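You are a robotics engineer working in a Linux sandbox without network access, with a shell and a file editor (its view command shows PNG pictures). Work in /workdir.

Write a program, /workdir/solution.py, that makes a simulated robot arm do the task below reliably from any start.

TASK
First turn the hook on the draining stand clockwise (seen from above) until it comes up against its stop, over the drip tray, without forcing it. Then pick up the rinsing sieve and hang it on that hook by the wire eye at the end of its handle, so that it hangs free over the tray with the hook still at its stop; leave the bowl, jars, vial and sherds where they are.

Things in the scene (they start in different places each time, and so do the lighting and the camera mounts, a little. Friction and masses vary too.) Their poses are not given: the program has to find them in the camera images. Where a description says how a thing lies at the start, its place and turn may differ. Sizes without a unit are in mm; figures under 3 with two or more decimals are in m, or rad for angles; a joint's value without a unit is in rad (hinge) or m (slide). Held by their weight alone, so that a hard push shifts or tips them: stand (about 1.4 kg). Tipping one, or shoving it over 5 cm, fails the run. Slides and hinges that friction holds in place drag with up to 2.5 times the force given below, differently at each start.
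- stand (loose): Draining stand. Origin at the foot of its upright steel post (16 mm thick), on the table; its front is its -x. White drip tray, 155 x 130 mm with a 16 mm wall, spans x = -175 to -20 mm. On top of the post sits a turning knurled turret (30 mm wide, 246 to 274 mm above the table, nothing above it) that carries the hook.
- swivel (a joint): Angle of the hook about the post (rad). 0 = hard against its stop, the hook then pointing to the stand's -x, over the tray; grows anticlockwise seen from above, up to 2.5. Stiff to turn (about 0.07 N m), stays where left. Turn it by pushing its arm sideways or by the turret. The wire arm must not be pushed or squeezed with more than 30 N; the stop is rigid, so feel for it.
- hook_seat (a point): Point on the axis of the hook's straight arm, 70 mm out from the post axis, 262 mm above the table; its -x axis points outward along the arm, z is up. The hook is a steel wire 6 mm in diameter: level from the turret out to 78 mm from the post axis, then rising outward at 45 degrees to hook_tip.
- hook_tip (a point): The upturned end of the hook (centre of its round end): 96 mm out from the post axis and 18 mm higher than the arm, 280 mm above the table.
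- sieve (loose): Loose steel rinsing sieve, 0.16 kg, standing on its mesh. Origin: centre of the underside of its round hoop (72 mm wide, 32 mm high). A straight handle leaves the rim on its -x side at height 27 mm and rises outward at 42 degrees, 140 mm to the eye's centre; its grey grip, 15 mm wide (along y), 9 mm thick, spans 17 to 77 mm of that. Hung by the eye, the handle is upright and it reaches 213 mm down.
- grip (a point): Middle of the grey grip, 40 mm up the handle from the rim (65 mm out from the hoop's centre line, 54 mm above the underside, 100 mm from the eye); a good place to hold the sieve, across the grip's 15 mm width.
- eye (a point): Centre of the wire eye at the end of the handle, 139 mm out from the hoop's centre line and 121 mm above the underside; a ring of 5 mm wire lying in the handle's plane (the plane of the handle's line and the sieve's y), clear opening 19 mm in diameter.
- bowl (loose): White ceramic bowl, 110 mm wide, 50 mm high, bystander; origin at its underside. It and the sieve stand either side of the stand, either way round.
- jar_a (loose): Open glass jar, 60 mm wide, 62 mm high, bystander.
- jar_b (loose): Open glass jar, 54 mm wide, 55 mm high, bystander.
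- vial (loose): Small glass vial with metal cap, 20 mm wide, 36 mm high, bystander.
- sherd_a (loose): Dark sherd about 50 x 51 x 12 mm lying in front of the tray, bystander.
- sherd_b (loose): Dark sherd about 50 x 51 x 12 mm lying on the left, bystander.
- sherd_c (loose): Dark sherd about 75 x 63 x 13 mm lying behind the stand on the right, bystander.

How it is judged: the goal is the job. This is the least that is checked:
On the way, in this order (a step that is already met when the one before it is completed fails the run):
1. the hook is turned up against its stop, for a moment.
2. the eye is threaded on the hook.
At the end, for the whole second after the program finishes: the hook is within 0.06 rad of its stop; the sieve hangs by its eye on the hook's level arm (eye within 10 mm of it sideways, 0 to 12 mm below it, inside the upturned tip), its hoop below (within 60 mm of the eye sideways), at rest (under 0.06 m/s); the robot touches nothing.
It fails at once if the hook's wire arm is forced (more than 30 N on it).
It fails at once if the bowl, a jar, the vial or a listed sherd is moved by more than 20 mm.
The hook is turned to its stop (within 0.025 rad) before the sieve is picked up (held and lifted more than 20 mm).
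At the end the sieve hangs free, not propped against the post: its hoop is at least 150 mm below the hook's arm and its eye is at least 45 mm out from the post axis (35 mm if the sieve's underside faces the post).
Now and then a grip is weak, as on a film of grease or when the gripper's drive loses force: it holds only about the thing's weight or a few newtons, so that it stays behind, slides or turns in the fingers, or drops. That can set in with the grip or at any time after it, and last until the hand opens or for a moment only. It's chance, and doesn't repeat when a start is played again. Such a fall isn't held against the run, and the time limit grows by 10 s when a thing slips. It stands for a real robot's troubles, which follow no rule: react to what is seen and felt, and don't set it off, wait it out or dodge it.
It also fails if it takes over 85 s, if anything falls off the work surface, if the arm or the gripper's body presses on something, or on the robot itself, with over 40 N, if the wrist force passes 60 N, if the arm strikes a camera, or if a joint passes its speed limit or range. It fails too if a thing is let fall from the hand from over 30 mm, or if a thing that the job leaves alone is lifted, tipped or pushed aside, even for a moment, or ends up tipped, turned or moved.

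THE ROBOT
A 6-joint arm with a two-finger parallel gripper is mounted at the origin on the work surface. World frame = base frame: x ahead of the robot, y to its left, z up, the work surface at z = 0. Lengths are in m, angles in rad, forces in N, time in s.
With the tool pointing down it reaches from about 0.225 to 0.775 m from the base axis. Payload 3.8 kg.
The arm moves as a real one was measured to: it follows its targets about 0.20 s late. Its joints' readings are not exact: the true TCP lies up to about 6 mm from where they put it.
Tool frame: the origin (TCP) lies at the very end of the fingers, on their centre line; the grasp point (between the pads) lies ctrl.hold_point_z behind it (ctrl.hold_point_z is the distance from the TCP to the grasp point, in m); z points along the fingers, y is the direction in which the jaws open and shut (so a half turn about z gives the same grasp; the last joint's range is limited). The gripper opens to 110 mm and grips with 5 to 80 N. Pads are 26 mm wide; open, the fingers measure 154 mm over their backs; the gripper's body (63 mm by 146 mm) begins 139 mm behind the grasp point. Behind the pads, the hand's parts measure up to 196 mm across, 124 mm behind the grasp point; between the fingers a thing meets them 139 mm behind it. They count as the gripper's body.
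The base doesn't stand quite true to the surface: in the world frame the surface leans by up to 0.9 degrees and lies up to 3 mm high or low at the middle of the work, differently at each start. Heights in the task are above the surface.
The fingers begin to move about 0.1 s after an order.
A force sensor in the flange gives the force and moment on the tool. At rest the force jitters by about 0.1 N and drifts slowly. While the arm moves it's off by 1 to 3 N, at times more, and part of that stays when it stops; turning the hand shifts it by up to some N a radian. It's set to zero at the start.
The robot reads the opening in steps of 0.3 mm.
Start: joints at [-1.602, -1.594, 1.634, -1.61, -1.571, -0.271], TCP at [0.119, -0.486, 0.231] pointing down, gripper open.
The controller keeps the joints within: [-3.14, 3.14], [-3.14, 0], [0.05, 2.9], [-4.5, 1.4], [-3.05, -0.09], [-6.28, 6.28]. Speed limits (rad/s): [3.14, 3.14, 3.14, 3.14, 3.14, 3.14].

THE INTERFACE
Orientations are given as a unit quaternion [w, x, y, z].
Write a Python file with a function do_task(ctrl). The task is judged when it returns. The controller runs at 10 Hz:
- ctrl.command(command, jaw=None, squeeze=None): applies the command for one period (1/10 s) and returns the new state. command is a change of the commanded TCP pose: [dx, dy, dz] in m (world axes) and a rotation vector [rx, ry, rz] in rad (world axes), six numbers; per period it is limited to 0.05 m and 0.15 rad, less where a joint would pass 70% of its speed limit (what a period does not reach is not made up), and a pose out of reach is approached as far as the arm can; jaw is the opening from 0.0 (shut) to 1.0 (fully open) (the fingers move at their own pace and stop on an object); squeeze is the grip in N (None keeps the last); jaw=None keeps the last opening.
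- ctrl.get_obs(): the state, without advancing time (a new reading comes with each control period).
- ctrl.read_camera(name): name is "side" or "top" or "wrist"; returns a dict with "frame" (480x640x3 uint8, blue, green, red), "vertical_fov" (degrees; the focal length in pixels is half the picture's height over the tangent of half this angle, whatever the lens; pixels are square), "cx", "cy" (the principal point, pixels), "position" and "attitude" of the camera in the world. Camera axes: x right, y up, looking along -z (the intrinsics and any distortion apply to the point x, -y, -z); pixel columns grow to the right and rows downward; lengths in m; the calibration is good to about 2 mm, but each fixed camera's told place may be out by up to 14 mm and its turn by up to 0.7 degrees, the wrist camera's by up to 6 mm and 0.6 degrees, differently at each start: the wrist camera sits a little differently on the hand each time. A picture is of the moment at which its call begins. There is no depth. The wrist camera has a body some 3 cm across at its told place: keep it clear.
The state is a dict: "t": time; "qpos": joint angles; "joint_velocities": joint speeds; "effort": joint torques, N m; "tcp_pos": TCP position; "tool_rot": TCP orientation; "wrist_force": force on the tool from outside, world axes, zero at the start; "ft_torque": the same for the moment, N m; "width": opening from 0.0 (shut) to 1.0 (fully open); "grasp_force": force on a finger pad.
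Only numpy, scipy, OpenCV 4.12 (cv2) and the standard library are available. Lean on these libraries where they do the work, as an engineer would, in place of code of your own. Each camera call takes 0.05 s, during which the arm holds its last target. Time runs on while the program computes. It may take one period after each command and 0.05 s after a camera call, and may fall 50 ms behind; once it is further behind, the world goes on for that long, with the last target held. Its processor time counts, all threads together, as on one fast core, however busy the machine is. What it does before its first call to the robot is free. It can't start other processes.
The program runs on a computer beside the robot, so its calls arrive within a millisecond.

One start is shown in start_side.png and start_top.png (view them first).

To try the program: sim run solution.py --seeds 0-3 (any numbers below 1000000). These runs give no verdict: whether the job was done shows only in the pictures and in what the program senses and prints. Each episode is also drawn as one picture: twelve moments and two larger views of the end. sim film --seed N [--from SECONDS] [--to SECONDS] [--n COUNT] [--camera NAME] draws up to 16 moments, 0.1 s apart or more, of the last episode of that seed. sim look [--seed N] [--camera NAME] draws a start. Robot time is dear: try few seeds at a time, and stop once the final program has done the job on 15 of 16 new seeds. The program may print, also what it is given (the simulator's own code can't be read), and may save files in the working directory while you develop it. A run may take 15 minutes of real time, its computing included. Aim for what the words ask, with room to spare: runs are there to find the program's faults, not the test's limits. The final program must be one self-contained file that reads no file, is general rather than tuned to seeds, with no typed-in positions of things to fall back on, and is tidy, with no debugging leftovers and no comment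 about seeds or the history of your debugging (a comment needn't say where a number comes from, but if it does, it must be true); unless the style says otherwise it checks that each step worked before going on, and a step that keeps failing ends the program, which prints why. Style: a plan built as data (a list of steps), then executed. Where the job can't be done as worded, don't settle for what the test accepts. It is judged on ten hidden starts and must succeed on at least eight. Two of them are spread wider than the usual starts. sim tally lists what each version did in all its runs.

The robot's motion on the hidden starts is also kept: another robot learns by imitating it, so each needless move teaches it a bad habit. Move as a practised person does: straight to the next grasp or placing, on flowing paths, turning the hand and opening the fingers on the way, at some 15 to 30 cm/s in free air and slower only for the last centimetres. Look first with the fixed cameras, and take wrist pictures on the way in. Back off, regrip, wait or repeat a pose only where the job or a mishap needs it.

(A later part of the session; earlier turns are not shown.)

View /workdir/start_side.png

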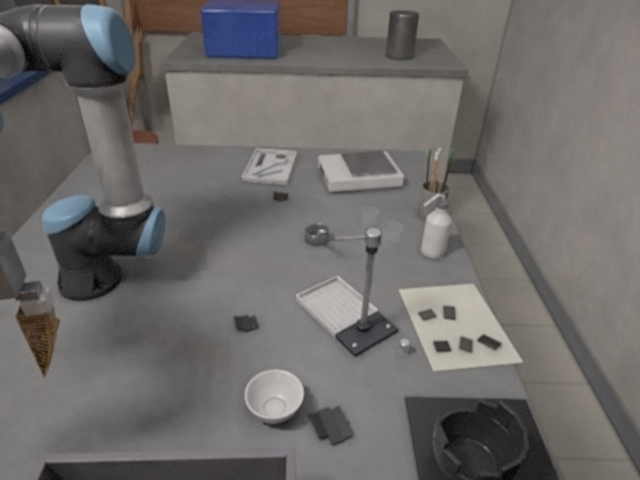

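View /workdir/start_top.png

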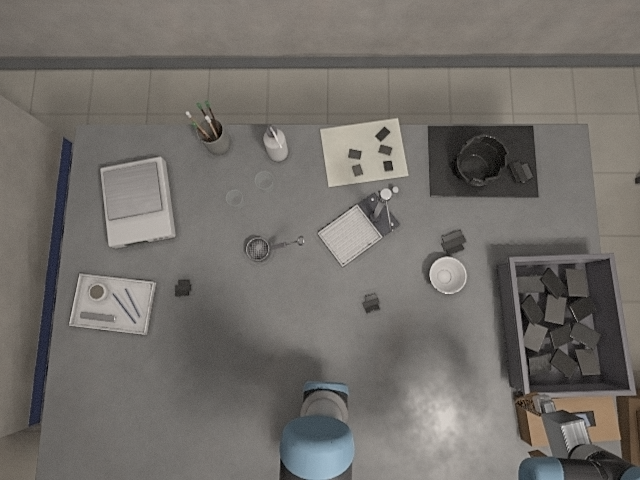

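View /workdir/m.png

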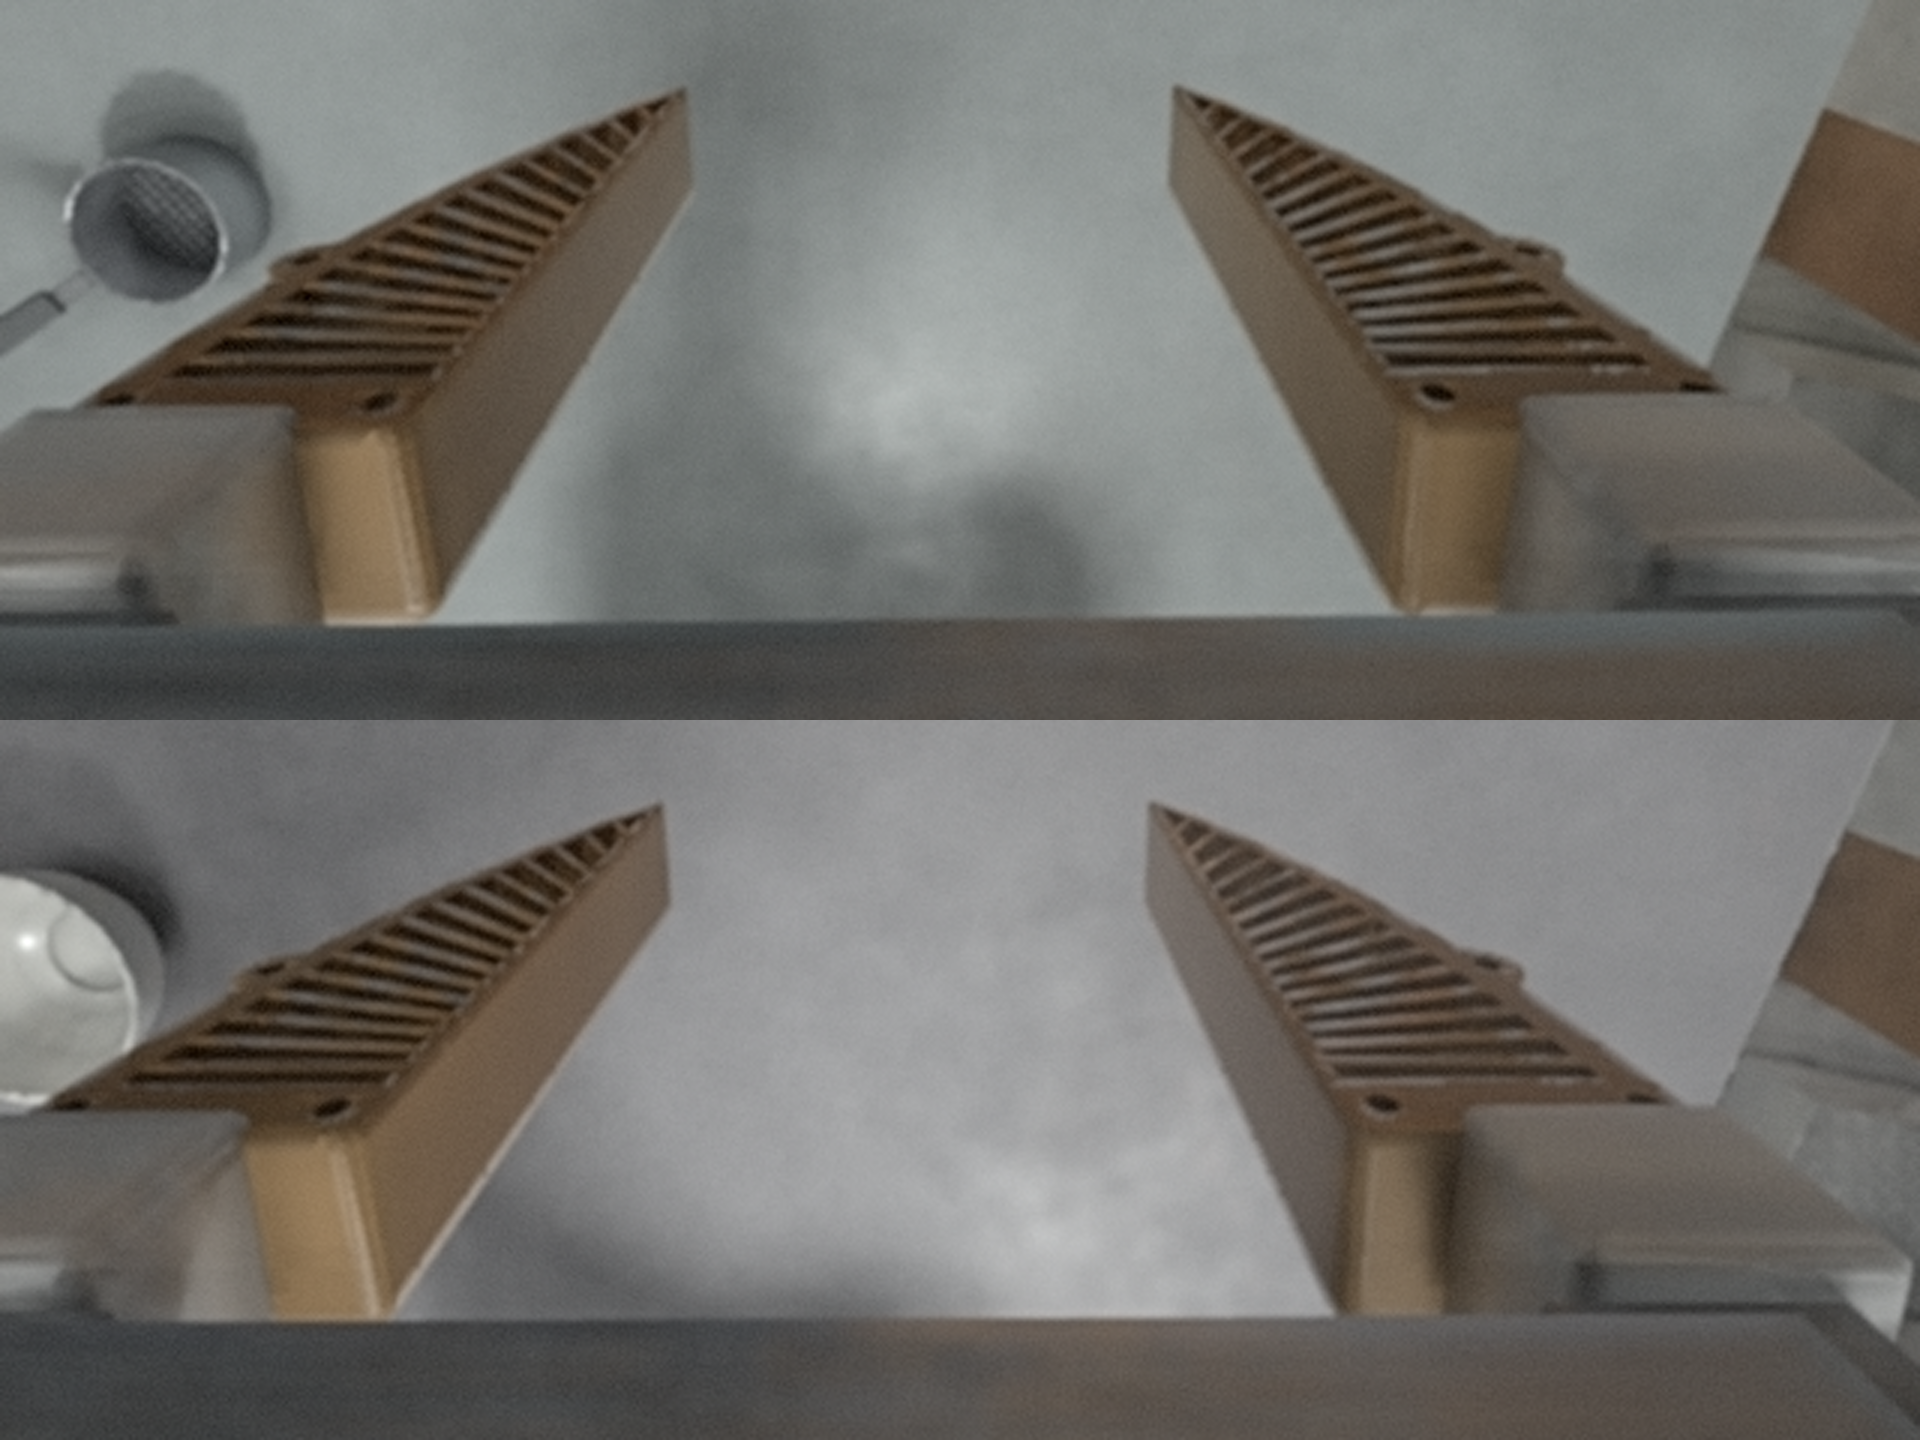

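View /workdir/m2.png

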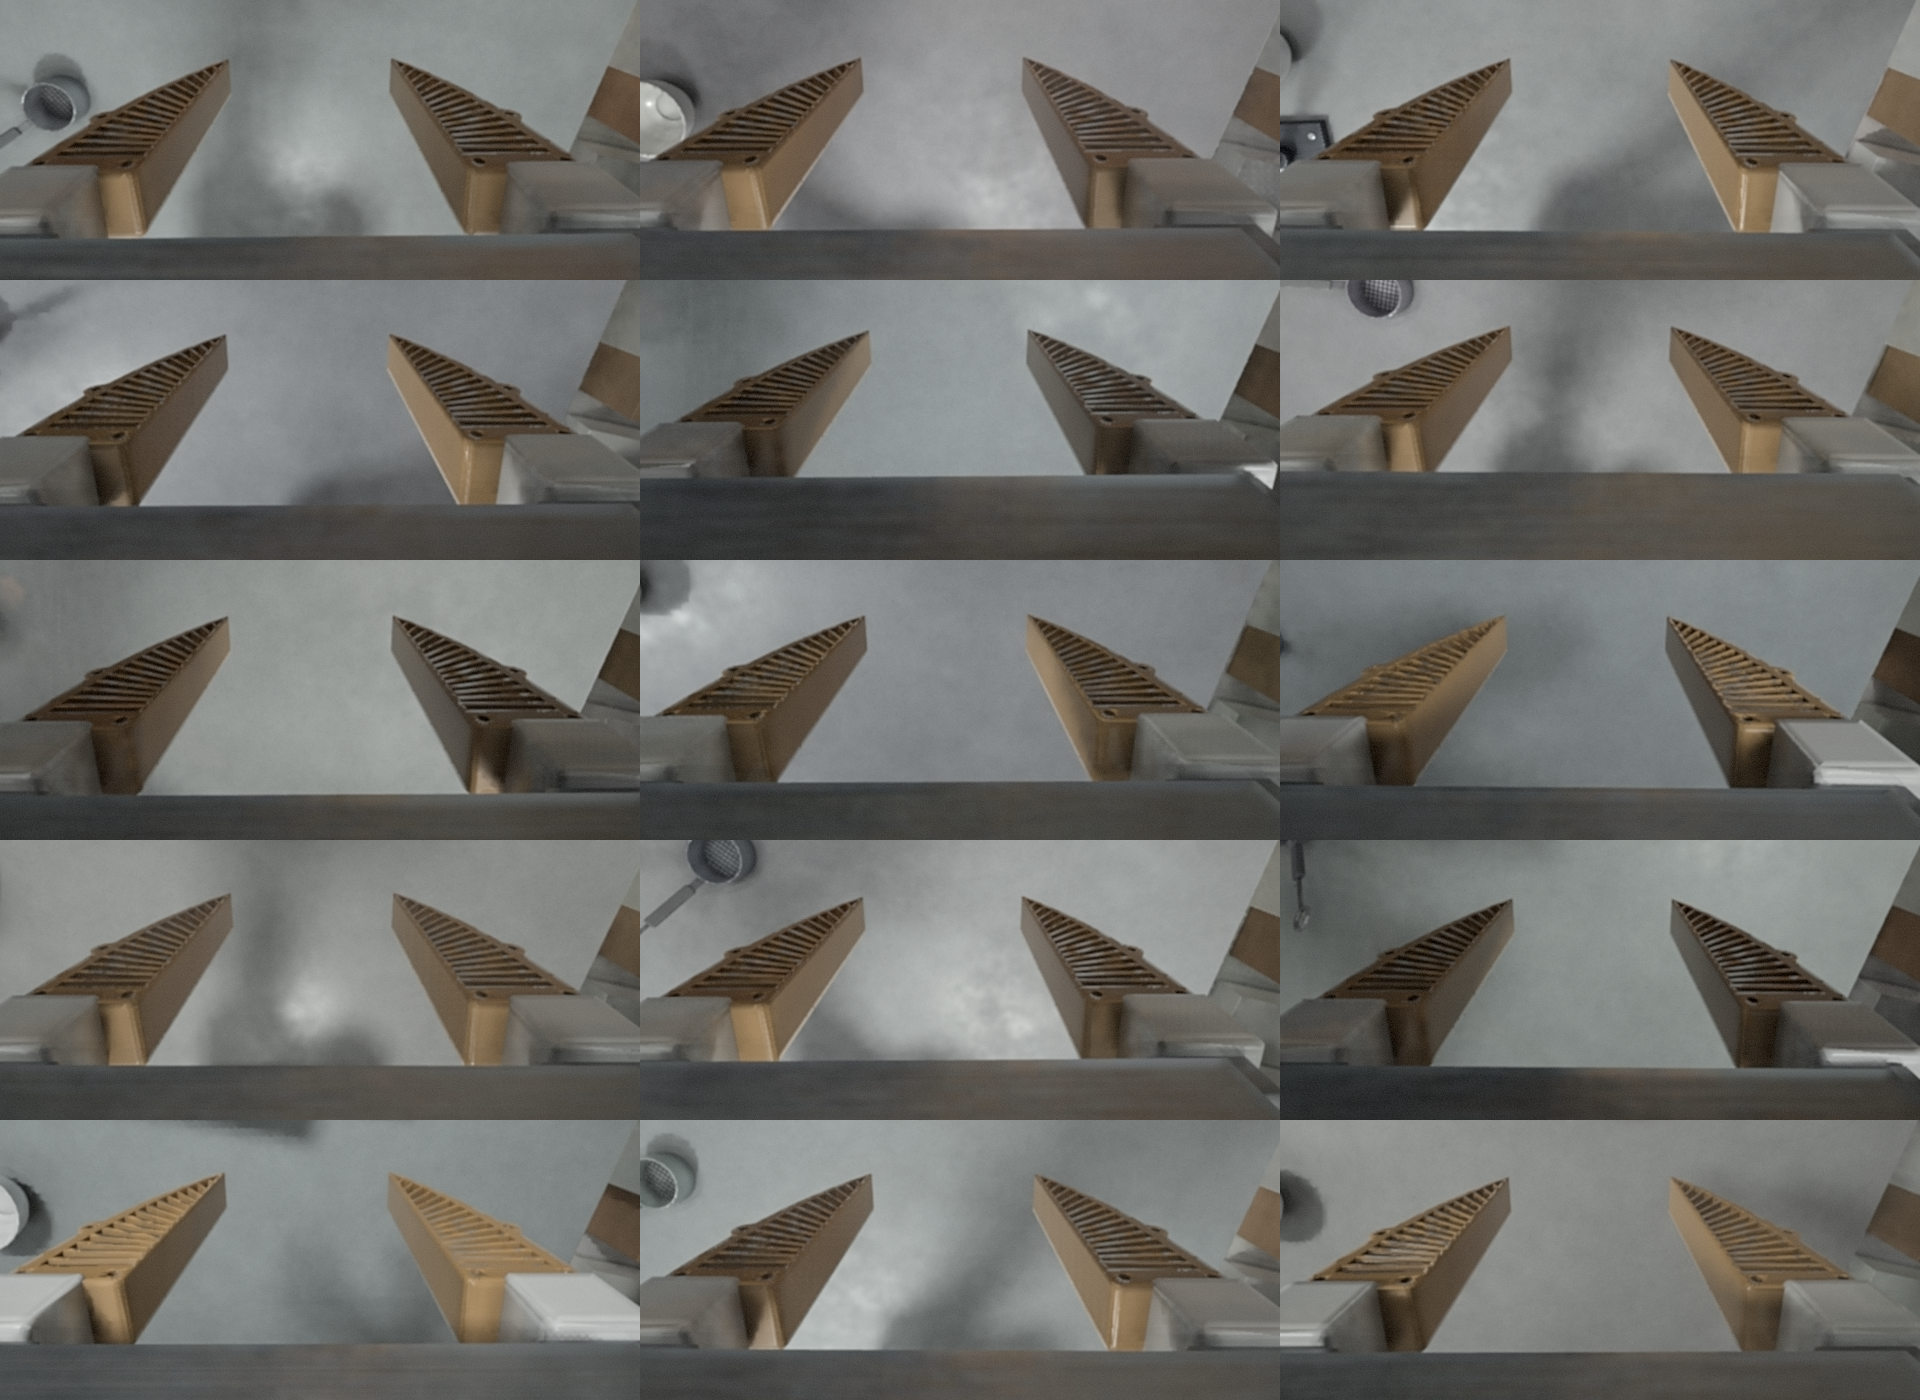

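```bash
cd /workdir; cat > core.py <<'E'
import cv2
import numpy as np
from scipy.spatial.transform import Rotation

cv2.setNumThreads(1)
X, Y, Z = np.eye(3)


# ---------------------------------------------------------------- poses (4x4)

def pose(position=(0, 0, 0), rotvec=(0, 0, 0)):
    T = np.eye(4)
    T[:3, :3] = cv2.Rodrigues(np.array(rotvec, float))[0]
    T[:3, 3] = position
    return T


def pose_from_quat(position, wxyz):
    return pose(position, Rotation.from_quat(wxyz, scalar_first=True).as_rotvec())


def apply(T, points):
    return np.asarray(points) @ T[:3, :3].T + T[:3, 3]


def turn_between(A, B):
    """Rotation vector, in world axes, that takes A's attitude to B's."""
    return Rotation.from_matrix(B[:3, :3] @ A[:3, :3].T).as_rotvec()


def yaw_of(T):
    return np.arctan2(T[1, 0], T[0, 0])


def wrap(angle):
    return (angle + np.pi) % (2 * np.pi) - np.pi


inv = np.linalg.inv


# ---------------------------------------------------------------- edge models
# A model is an array of samples: point (3), tangent (3), wire radius (0 for a plain edge).

def line(a, b, count, radius=0.0):
    a, b = np.array(a, float), np.array(b, float)
    points = a + np.outer((np.arange(count) + 0.5) / count, b - a)
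    tangent = (b - a) / np.linalg.norm(b - a)
    return np.column_stack([points, np.tile(tangent, (count, 1)), np.full(count, radius)])


def arc(centre, size, count, radius=0.0, u=X, v=Y, span=(0, 2 * np.pi)):
    a = span[0] + (span[1] - span[0]) * (np.arange(count)[:, None] + 0.5) / count
    points = np.array(centre) + size * (np.cos(a) * u + np.sin(a) * v)
    return np.column_stack([points, np.cos(a) * v - np.sin(a) * u, np.full(count, radius)])


def moved(T, model):
    return np.column_stack([apply(T, model[:, :3]), model[:, 3:6] @ T[:3, :3].T, model[:, 6]])


def sample(image, uv):
    """Bilinear values of an image at pixel positions of shape (m, n, 2); zero outside."""
    return cv2.remap(image, uv.astype(np.float32), None, cv2.INTER_LINEAR)


def direction_field(gradient, noise):
    """Edge direction as a doubled angle, so that light-on-dark and dark-on-light count alike."""
    gx, gy = gradient[..., 0], gradient[..., 1]
    energy = gx * gx + gy * gy + noise ** 2
    return cv2.merge([(gx * gx - gy * gy) / energy, 2 * gx * gy / energy])


def gradient_of(grey):
    return cv2.merge([cv2.Scharr(grey, -1, 1, 0, scale=1 / 32), cv2.Scharr(grey, -1, 0, 1, scale=1 / 32)])


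class View:
    """One picture with its camera pose (x right, y down, z ahead)."""

    def __init__(self, shot, noise=3.0):
        self.frame = shot["frame"]
        self.focal = self.frame.shape[0] / 2 / np.tan(np.radians(shot["vertical_fov"]) / 2)
        self.centre = np.array([shot["cx"], shot["cy"]])
        self.camera = pose_from_quat(shot["position"], shot["attitude"]) @ pose(rotvec=np.pi * X)
        self.grey = cv2.GaussianBlur(cv2.cvtColor(self.frame, cv2.COLOR_BGR2GRAY).astype(np.float32), (0, 0), 0.6)
        self.gradient = gradient_of(self.grey)
        self.noise = noise
        self.fields = {}

    def project(self, points):
        local = (points - self.camera[:3, 3]) @ self.camera[:3, :3]
        depth = np.maximum(local[..., 2], 0.01)
        return self.centre + self.focal * local[..., :2] / depth[..., None], depth

    def trace(self, model):
        """Pixel position, unit normal and half width in pixels of each sample."""
        uv, depth = self.project(model[..., :3])
        along = self.project(model[..., :3] + 1e-4 * model[..., 3:6])[0] - uv
        along /= np.linalg.norm(along, axis=-1, keepdims=True) + 1e-12
        return uv, along[..., ::-1] * (-1, 1), self.focal * model[..., 6] / depth

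    def support(self, models, blur=0.7):
        """How well the picture's edges follow each sample of a stack of models (-1 to 1)."""
        if blur not in self.fields:
            self.fields[blur] = cv2.GaussianBlur(direction_field(self.gradient, self.noise), (0, 0), blur)
        uv, normal, half = self.trace(models)
        side = normal * half[..., None]
        field = (sample(self.fields[blur], uv + side) + sample(self.fields[blur], uv - side)) / 2
        nx, ny = normal[..., 0], normal[..., 1]
        return field[..., 0] * (nx * nx - ny * ny) + field[..., 1] * 2 * nx * ny

    def find_edges(self, model, reach):
        """For each sample, the best edge (or pair of edges) across it: pixel, normal, weight."""
        uv, normal, half = self.trace(model)
        offsets = np.arange(-reach - 0.5, reach + 0.6, 0.5)
        strength = 0
        for side in (-1, 1):
            g = sample(self.gradient, uv[:, None] + normal[:, None] * (offsets + side * half[:, None])[..., None])
            across = np.abs(g[..., 0] * normal[:, :1] + g[..., 1] * normal[:, 1:])
            aligned = across / (np.hypot(g[..., 0], g[..., 1]) + 1e-6)
            strength = strength + np.sqrt(across) * aligned ** 2 / 2
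        before, middle, after = strength[:, :-2], strength[:, 1:-1], strength[:, 2:]
        peaks = np.where((middle >= before) & (middle > after), middle, 0)
        best = np.argmax(peaks * np.exp(-(offsets[1:-1] / reach) ** 2), axis=1)
        a, b, c, peak = (v[np.arange(len(uv)), best] for v in (before, middle, after, peaks))
        offset = offsets[best + 1] + 0.25 * np.clip((a - c) / np.minimum(a - 2 * b + c, -1e-6), -1, 1)
        weight = peak ** 4 / (peak ** 4 + self.noise ** 2)
        return uv + normal * offset[:, None], normal, weight


def fit(models, views, spread, reaches, start=None):
    """Robust fit of parameters p, with prior N(0, spread), so that models(p)[i] lies on the edges of views[i]."""
    spread = np.array(spread, float)
    p = np.zeros(len(spread)) if start is None else np.array(start, float)
    for reach in reaches:
        found = [view.find_edges(model, reach) for view, model in zip(views, models(p))]
        weight = np.concatenate([f[2] for f in found])

        def errors(q):
            return np.concatenate([((view.project(model[:, :3])[0] - uv) * normal).sum(1)
                                   for view, model, (uv, normal, _) in zip(views, models(q), found)])

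        error = errors(p)
        jacobian = np.column_stack([(errors(p + d) - error) / 1e-5 for d in 1e-5 * np.eye(len(p))])
        step = np.zeros(len(p))
        for scale in reach * np.array([1, 0.5, 0.3, 0.25, 0.25]):
            w = weight / (1 + ((error + jacobian @ step) / scale) ** 2) ** 2
            step = -np.linalg.solve(jacobian.T * w @ jacobian + np.diag(spread ** -2),
                                    jacobian.T * w @ error + p / spread ** 2)
        p = p + step
    return p, weight * (np.abs(error + jacobian @ step) < 1.0)
E
cat > dv.py <<'E'
import pickle,cv2,numpy as np
def load(s): return pickle.load(open(f'/workdir/data/s{s}.pkl','rb'))
def draw(view,models,box=None,k=3,size=None):
    im=view.frame
    if box is None: box=(0,0,640,480)
    x0,y0,x1,y1=[int(b) for b in box]
    M=np.array([[k,0,-x0*k+(k-1)/2],[0,k,-y0*k+(k-1)/2]],float)
    im=cv2.warpAffine(im,M,(int((x1-x0)*k),int((y1-y0)*k)),flags=cv2.INTER_CUBIC)
    for m,c in zip(models,[(0,0,255),(0,255,0),(255,100,0),(0,255,255)]*3):
        uv,n,h=view.trace(m)
        for s in(-1,1):
            for p in uv+s*n*h[:,None]:
                q=M@[p[0],p[1],1]
                if abs(q).max()<5000: cv2.circle(im,(int(q[0]*16),int(q[1]*16)),16,c,-1,cv2.LINE_AA,4)
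    return im
def tile(L,n,name='m.png'):
    L=list(L)
    while len(L)%n: L.append(L[0]*0)
    cv2.imwrite('/workdir/'+name,np.vstack([np.hstack(L[i:i+n]) for i in range(0,len(L),n)]))
E
cat > fing.py <<'E'
from core import *
from dv import *
from scipy.optimize import least_squares
np.set_printoptions(precision=4,suppress=True,linewidth=150)
def hand(g):
    w0,z0,y0,w1,y1,yo0,yo1,wo0,wo1,bx,bz=g
    L=[]
    for s in(-1,1):
        L+= [line((-w0*.7,s*y0,z0),(w0*.7,s*y0,z0),8),
             line((w0+(w1-w0)*.05,s*(y0+(y1-y0)*.05),z0-.005),(w1,s*y1,-.1),24),
             line((-wo0,s*yo0,-.005),(-wo1,s*yo1,-.06),14)]
    L.append(line((bx,-.035,bz),(bx,.025,bz),24))
    return np.vstack(L)
V=[]
for s in range(24):
    d=load(s); v=View(d['wrist']); T=pose_from_quat(d['obs']['tcp_pos'],d['obs']['tool_rot'])
    v.camera=inv(T)@v.camera; V.append(v)
print(V[0].camera)
v=V[0]
def back(u,w,axis,val):
    r=v.camera[:3,:3]@np.array([(u-v.centre[0])/v.focal,(w-v.centre[1])/v.focal,1]); o=v.camera[:3,3]
    return o+r*(val-o[axis])/r[axis]
print(back(227,256,2,0),back(229,290,2,0),back(391,256,2,0),back(389,290,2,0))
print(back(150,420,1,-.055),back(150,420,1,.055),back(320,425,2,-.158),back(110,310,0,-.012))
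g=np.array([.011,0,.055,.013,.055,.058,.077,.011,.012,-.0315,-.158])
tile([draw(v,[hand(g)],(0,230,640,470),2.5) for v in V[:3]],1)
E
python3 fing.py
```

View /workdir/m.png

```text
[[-0.0014  0.9715  0.2372 -0.0778]
 [-1.     -0.0011 -0.0011 -0.0076]
 [-0.0008 -0.2372  0.9715 -0.2219]
 [ 0.      0.      0.      1.    ]]
[-0.0091  0.0554  0.    ] [0.016  0.0556 0.    ] [-0.0092 -0.0577  0.    ] [ 0.0159 -0.0576  0.    ]
[-0.1507 -0.055  -0.3016] [ 0.0186  0.055  -0.1166] [-0.0179 -0.008  -0.158 ] [-0.012   0.0824 -0.0884]
```

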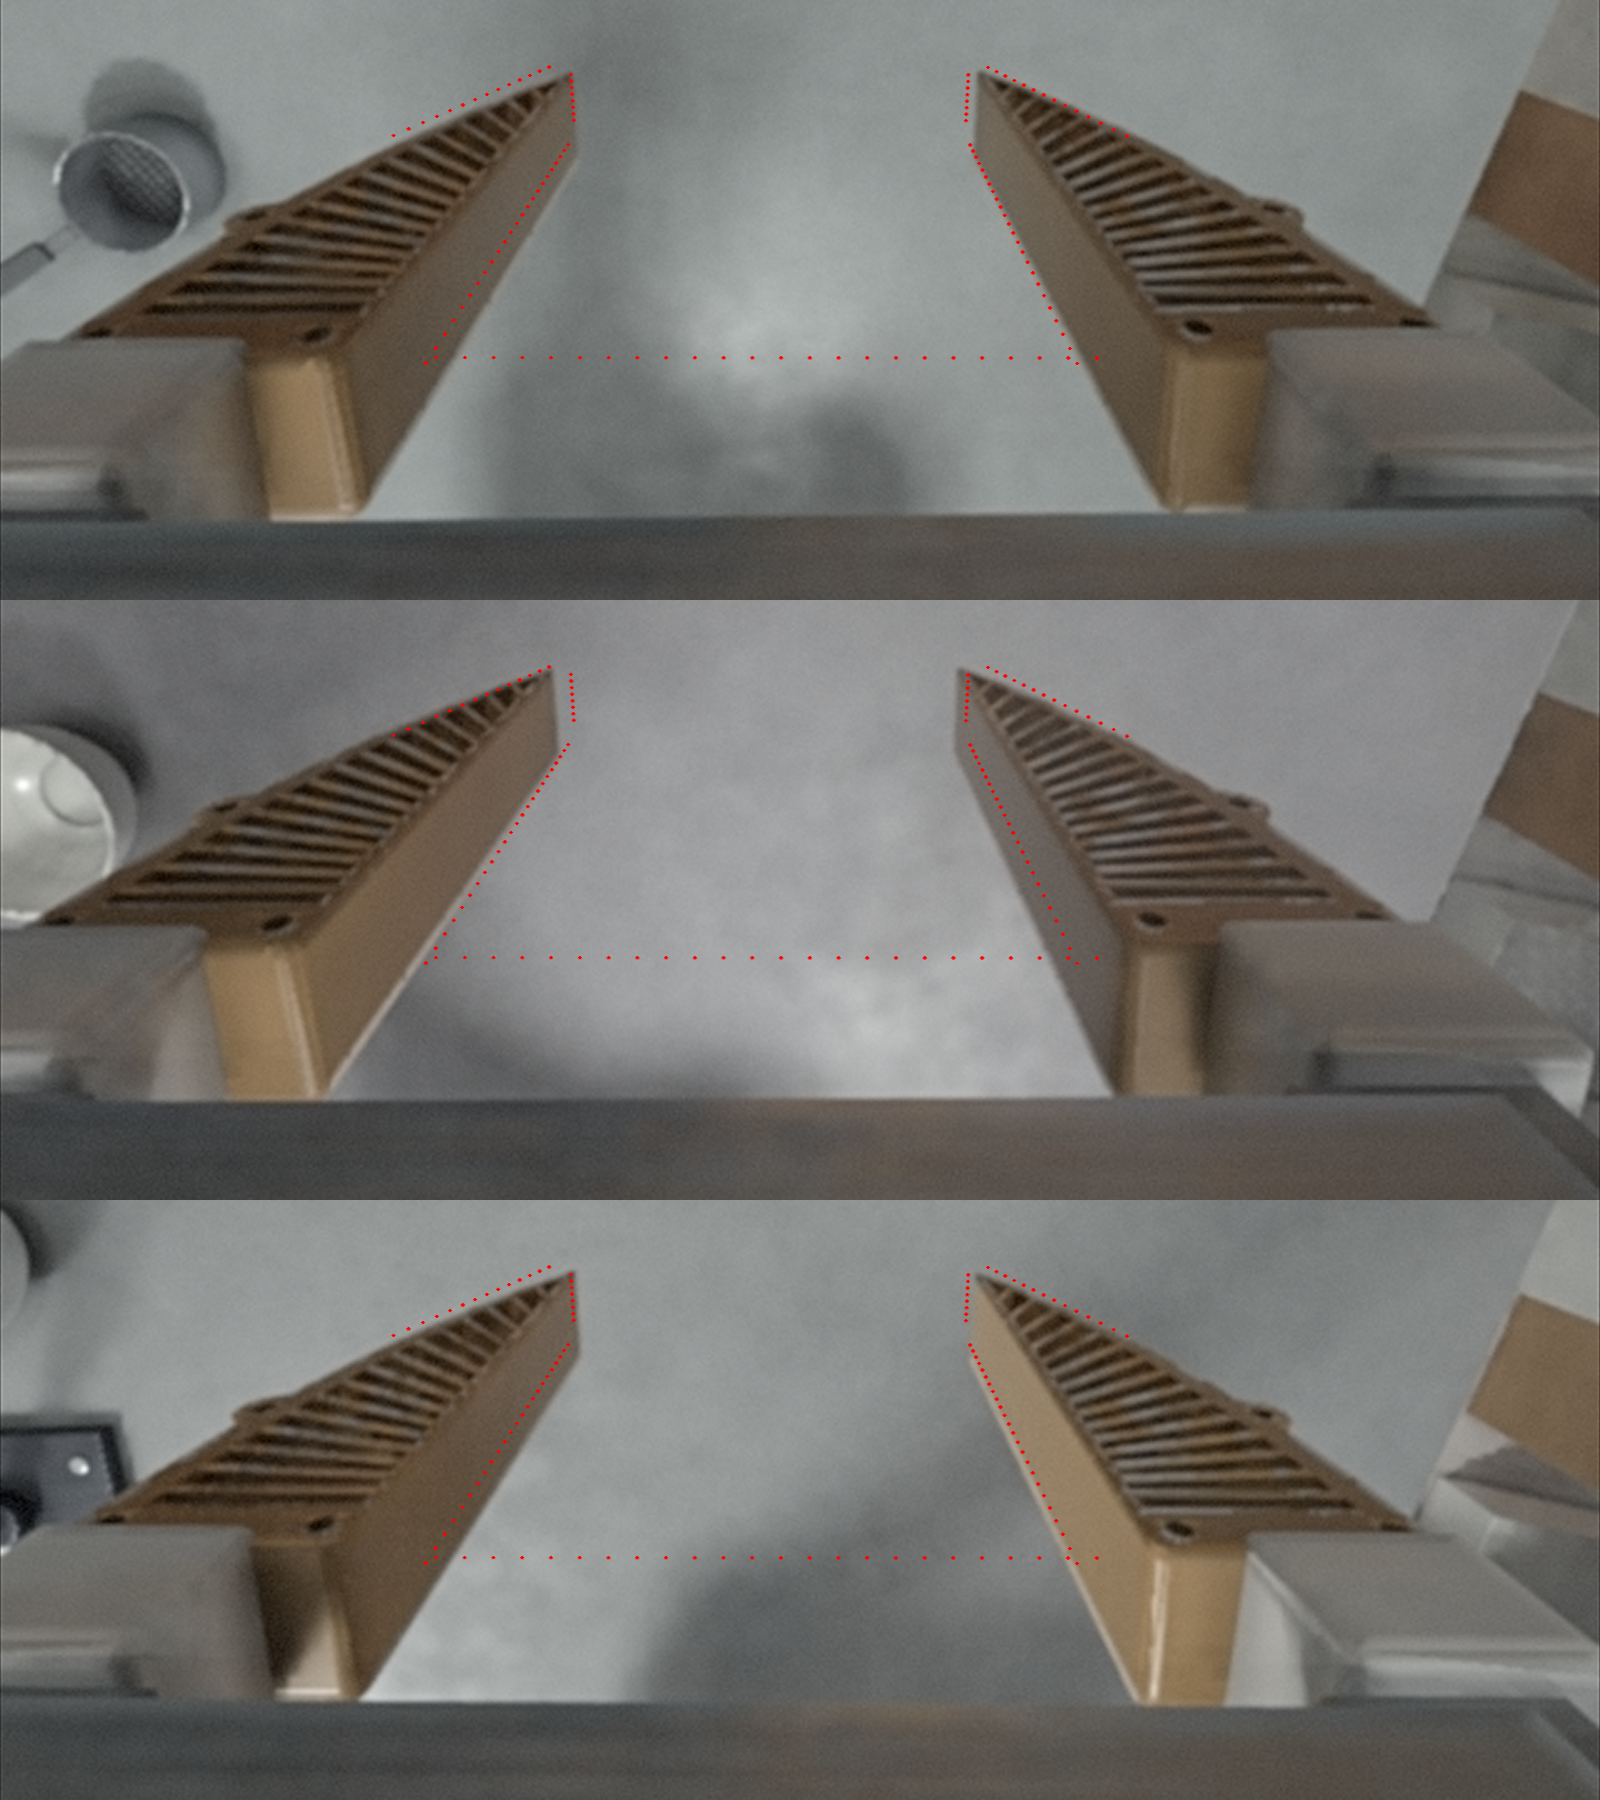

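```bash
cd /workdir; cat >> fing.py <<'E'
g=np.array([.0125,0,.0555,.013,.0555,.059,.076,.0125,.013,-.0315,-.172])
def corr(p): return pose(CAM+p[:3],p[3:])@pose(-CAM)
CAM=V[0].camera[:3,3].copy()
sp=[.003]*3+[.005]*3
def calib(v,g):
    m=hand(g); ax=np.linspace(-.006,.006,13)
    grid=np.stack(np.meshgrid(ax,ax,ax[::2]),-1).reshape(-1,3)
    ms=np.repeat(m[None,:-24:2],len(grid),0); ms[...,:3]+=grid[:,None]
    sc=v.support(ms,1.5).mean(1); b=grid[sc.argmax()]
    p,w=fit(lambda p:[moved(corr(p),m[:-24])],[v],sp,[4,3],np.r_[b,0,0,0])
    # body
    m2=moved(corr(p),m[-24:]); uv,n,w=v.find_edges(m2,25)
    return p,uv
R=[calib(v,g) for v in V]
P=np.array([r[0] for r in R])
obs=[]
for it in range(4):
    obs=[]
    for v,p,r in zip(V,P,R):
        uv,n,w=v.find_edges(moved(corr(p),hand(g)),3)
        if it==0: uv[-24:]=r[1]; w[-24:]=1
        obs.append((uv,n,w))
    def res(x):
        g=x[:11]; m=hand(g); out=[(g-g0)/.004]
        for v,p,(uv,n,w) in zip(V,x[11:].reshape(-1,6),obs):
            e=((v.project(moved(corr(p),m)[:,:3])[0]-uv)*n).sum(1)*np.sqrt(w)
            out+= [np.arctan(e/1)*1,p/sp]
        return np.concatenate(out)
    if it==0: g0=g.copy()
    s=least_squares(res,np.r_[g,P.ravel()],x_scale=.001,max_nfev=25)
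    g=s.x[:11];P=s.x[11:].reshape(-1,6); print(g*1000,np.sqrt(np.mean(s.fun**2)))
print(P*1000); print(P.mean(0)*1000,P.std(0)*1000, np.linalg.norm(P[:,:3],axis=1)*1000)
tile([draw(v,[moved(corr(p),hand(g))],(100,230,540,470),2) for v,p in zip(V[:8],P)],2)
E
python3 fing.py
```

View /workdir/m.png

```text
[[-0.0014  0.9715  0.2372 -0.0778]
 [-1.     -0.0011 -0.0011 -0.0076]
 [-0.0008 -0.2372  0.9715 -0.2219]
 [ 0.      0.      0.      1.    ]]
[-0.0091  0.0554  0.    ] [0.016  0.0556 0.    ] [-0.0092 -0.0577  0.    ] [ 0.0159 -0.0576  0.    ]
[-0.1507 -0.055  -0.3016] [ 0.0186  0.055  -0.1166] [-0.0179 -0.008  -0.158 ] [-0.012   0.0824 -0.0884]
[  12.7508   -4.3333   54.8126   12.3785   54.5165   59.1959   75.4306   10.476    14.1377  -29.3225 -170.0602] 0.4514362332966571
[  12.468    -5.1555   54.6072   12.0949   54.3203   58.7639   79.5201   10.4387   12.8215  -29.2894 -170.0799] 0.36324392643488873
[  12.2047   -5.7876   54.4519   11.7145   54.0827   58.6196   80.8653   10.5377   12.3128  -29.2105 -170.0124] 0.36193253857416946
[  12.281    -5.5315   54.5153   11.7604   54.1069   58.6037   80.3564   10.5567   12.494   -29.227  -170.02  ] 0.35624955867386354
[[ 1.5229 -2.7597 -0.6381 -6.6078  3.4689 -4.9003]
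 [ 0.7812  3.7519  0.1763 -0.9013  3.6743 -4.4403]
 [ 5.6624 -0.9076  3.667   1.9545 -7.5566  2.9905]
 [-1.2553 -1.6544 -3.0488 -3.8942 -0.3103 -0.3492]
 [-2.2766 -0.2546  4.7977 -1.6559  0.1822 -6.1557]
 [-4.6913 -2.4264  2.4509 -0.4927 -3.4244  3.3871]
 [-0.915  -2.396  -2.8508 -2.696   2.4704 -3.2806]
 [-1.4802  0.76   -0.2926 -0.973   5.292  -5.1493]
 [ 0.1256  1.6021 -0.1488  3.3901  2.7193  5.2252]
 [ 0.075  -3.2131 -0.776  -0.5374 -7.3291 -0.589 ]
 [ 1.747   3.2405  3.326  -3.1592  2.1494 -4.2135]
 [ 2.9449 -1.0849  2.8802  7.8622  3.3635  0.2642]
 [-2.8977 -1.235  -2.4904 -6.6308  3.2236  1.5518]
 [ 0.0324 -4.1605 -1.679   0.927  -4.9699  2.9249]
 [ 1.4536 -2.2054 -0.0896 -3.1346 -0.0035 -3.1125]
 [-0.9252  4.4013 -0.61   -5.2288  4.6855  1.2132]
 [ 2.6643  0.1686 -0.925   1.082   0.8095  2.8946]
 [-3.7422  0.3123 -2.8615  2.6959 -3.1845  5.1153]
 [ 2.3078 -1.2442 -2.4632  0.9772  0.9017  3.1286]
 [ 1.3465  1.4278  0.9149 -2.366  -4.6124  7.4968]
 [-1.6729 -0.8876 -0.863  -2.4559  5.4479 -2.009 ]
 [-2.4535 -1.0834 -0.8054  1.6924 -2.1996 -0.7152]
 [ 3.383  -0.9641  4.1128 -0.8711 -7.8755 -2.4102]
 [ 0.1723 -1.0191 -2.8956  1.7559  4.074  -0.0336]]
[ 0.0795 -0.493  -0.0463 -0.8028  0.0415 -0.0486] [2.4004 2.1112 2.3487 3.2435 4.1265 3.6393] [3.216  3.8364 6.8068 3.6888 5.3166 5.8226 3.8347 1.6894 1.6139 3.3063 4.9613 4.2597 4.0155 4.4867 2.6428 4.5386 2.8253 4.7212 3.5974 2.1653 2.0812
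 2.8003 5.412  3.0746]
```

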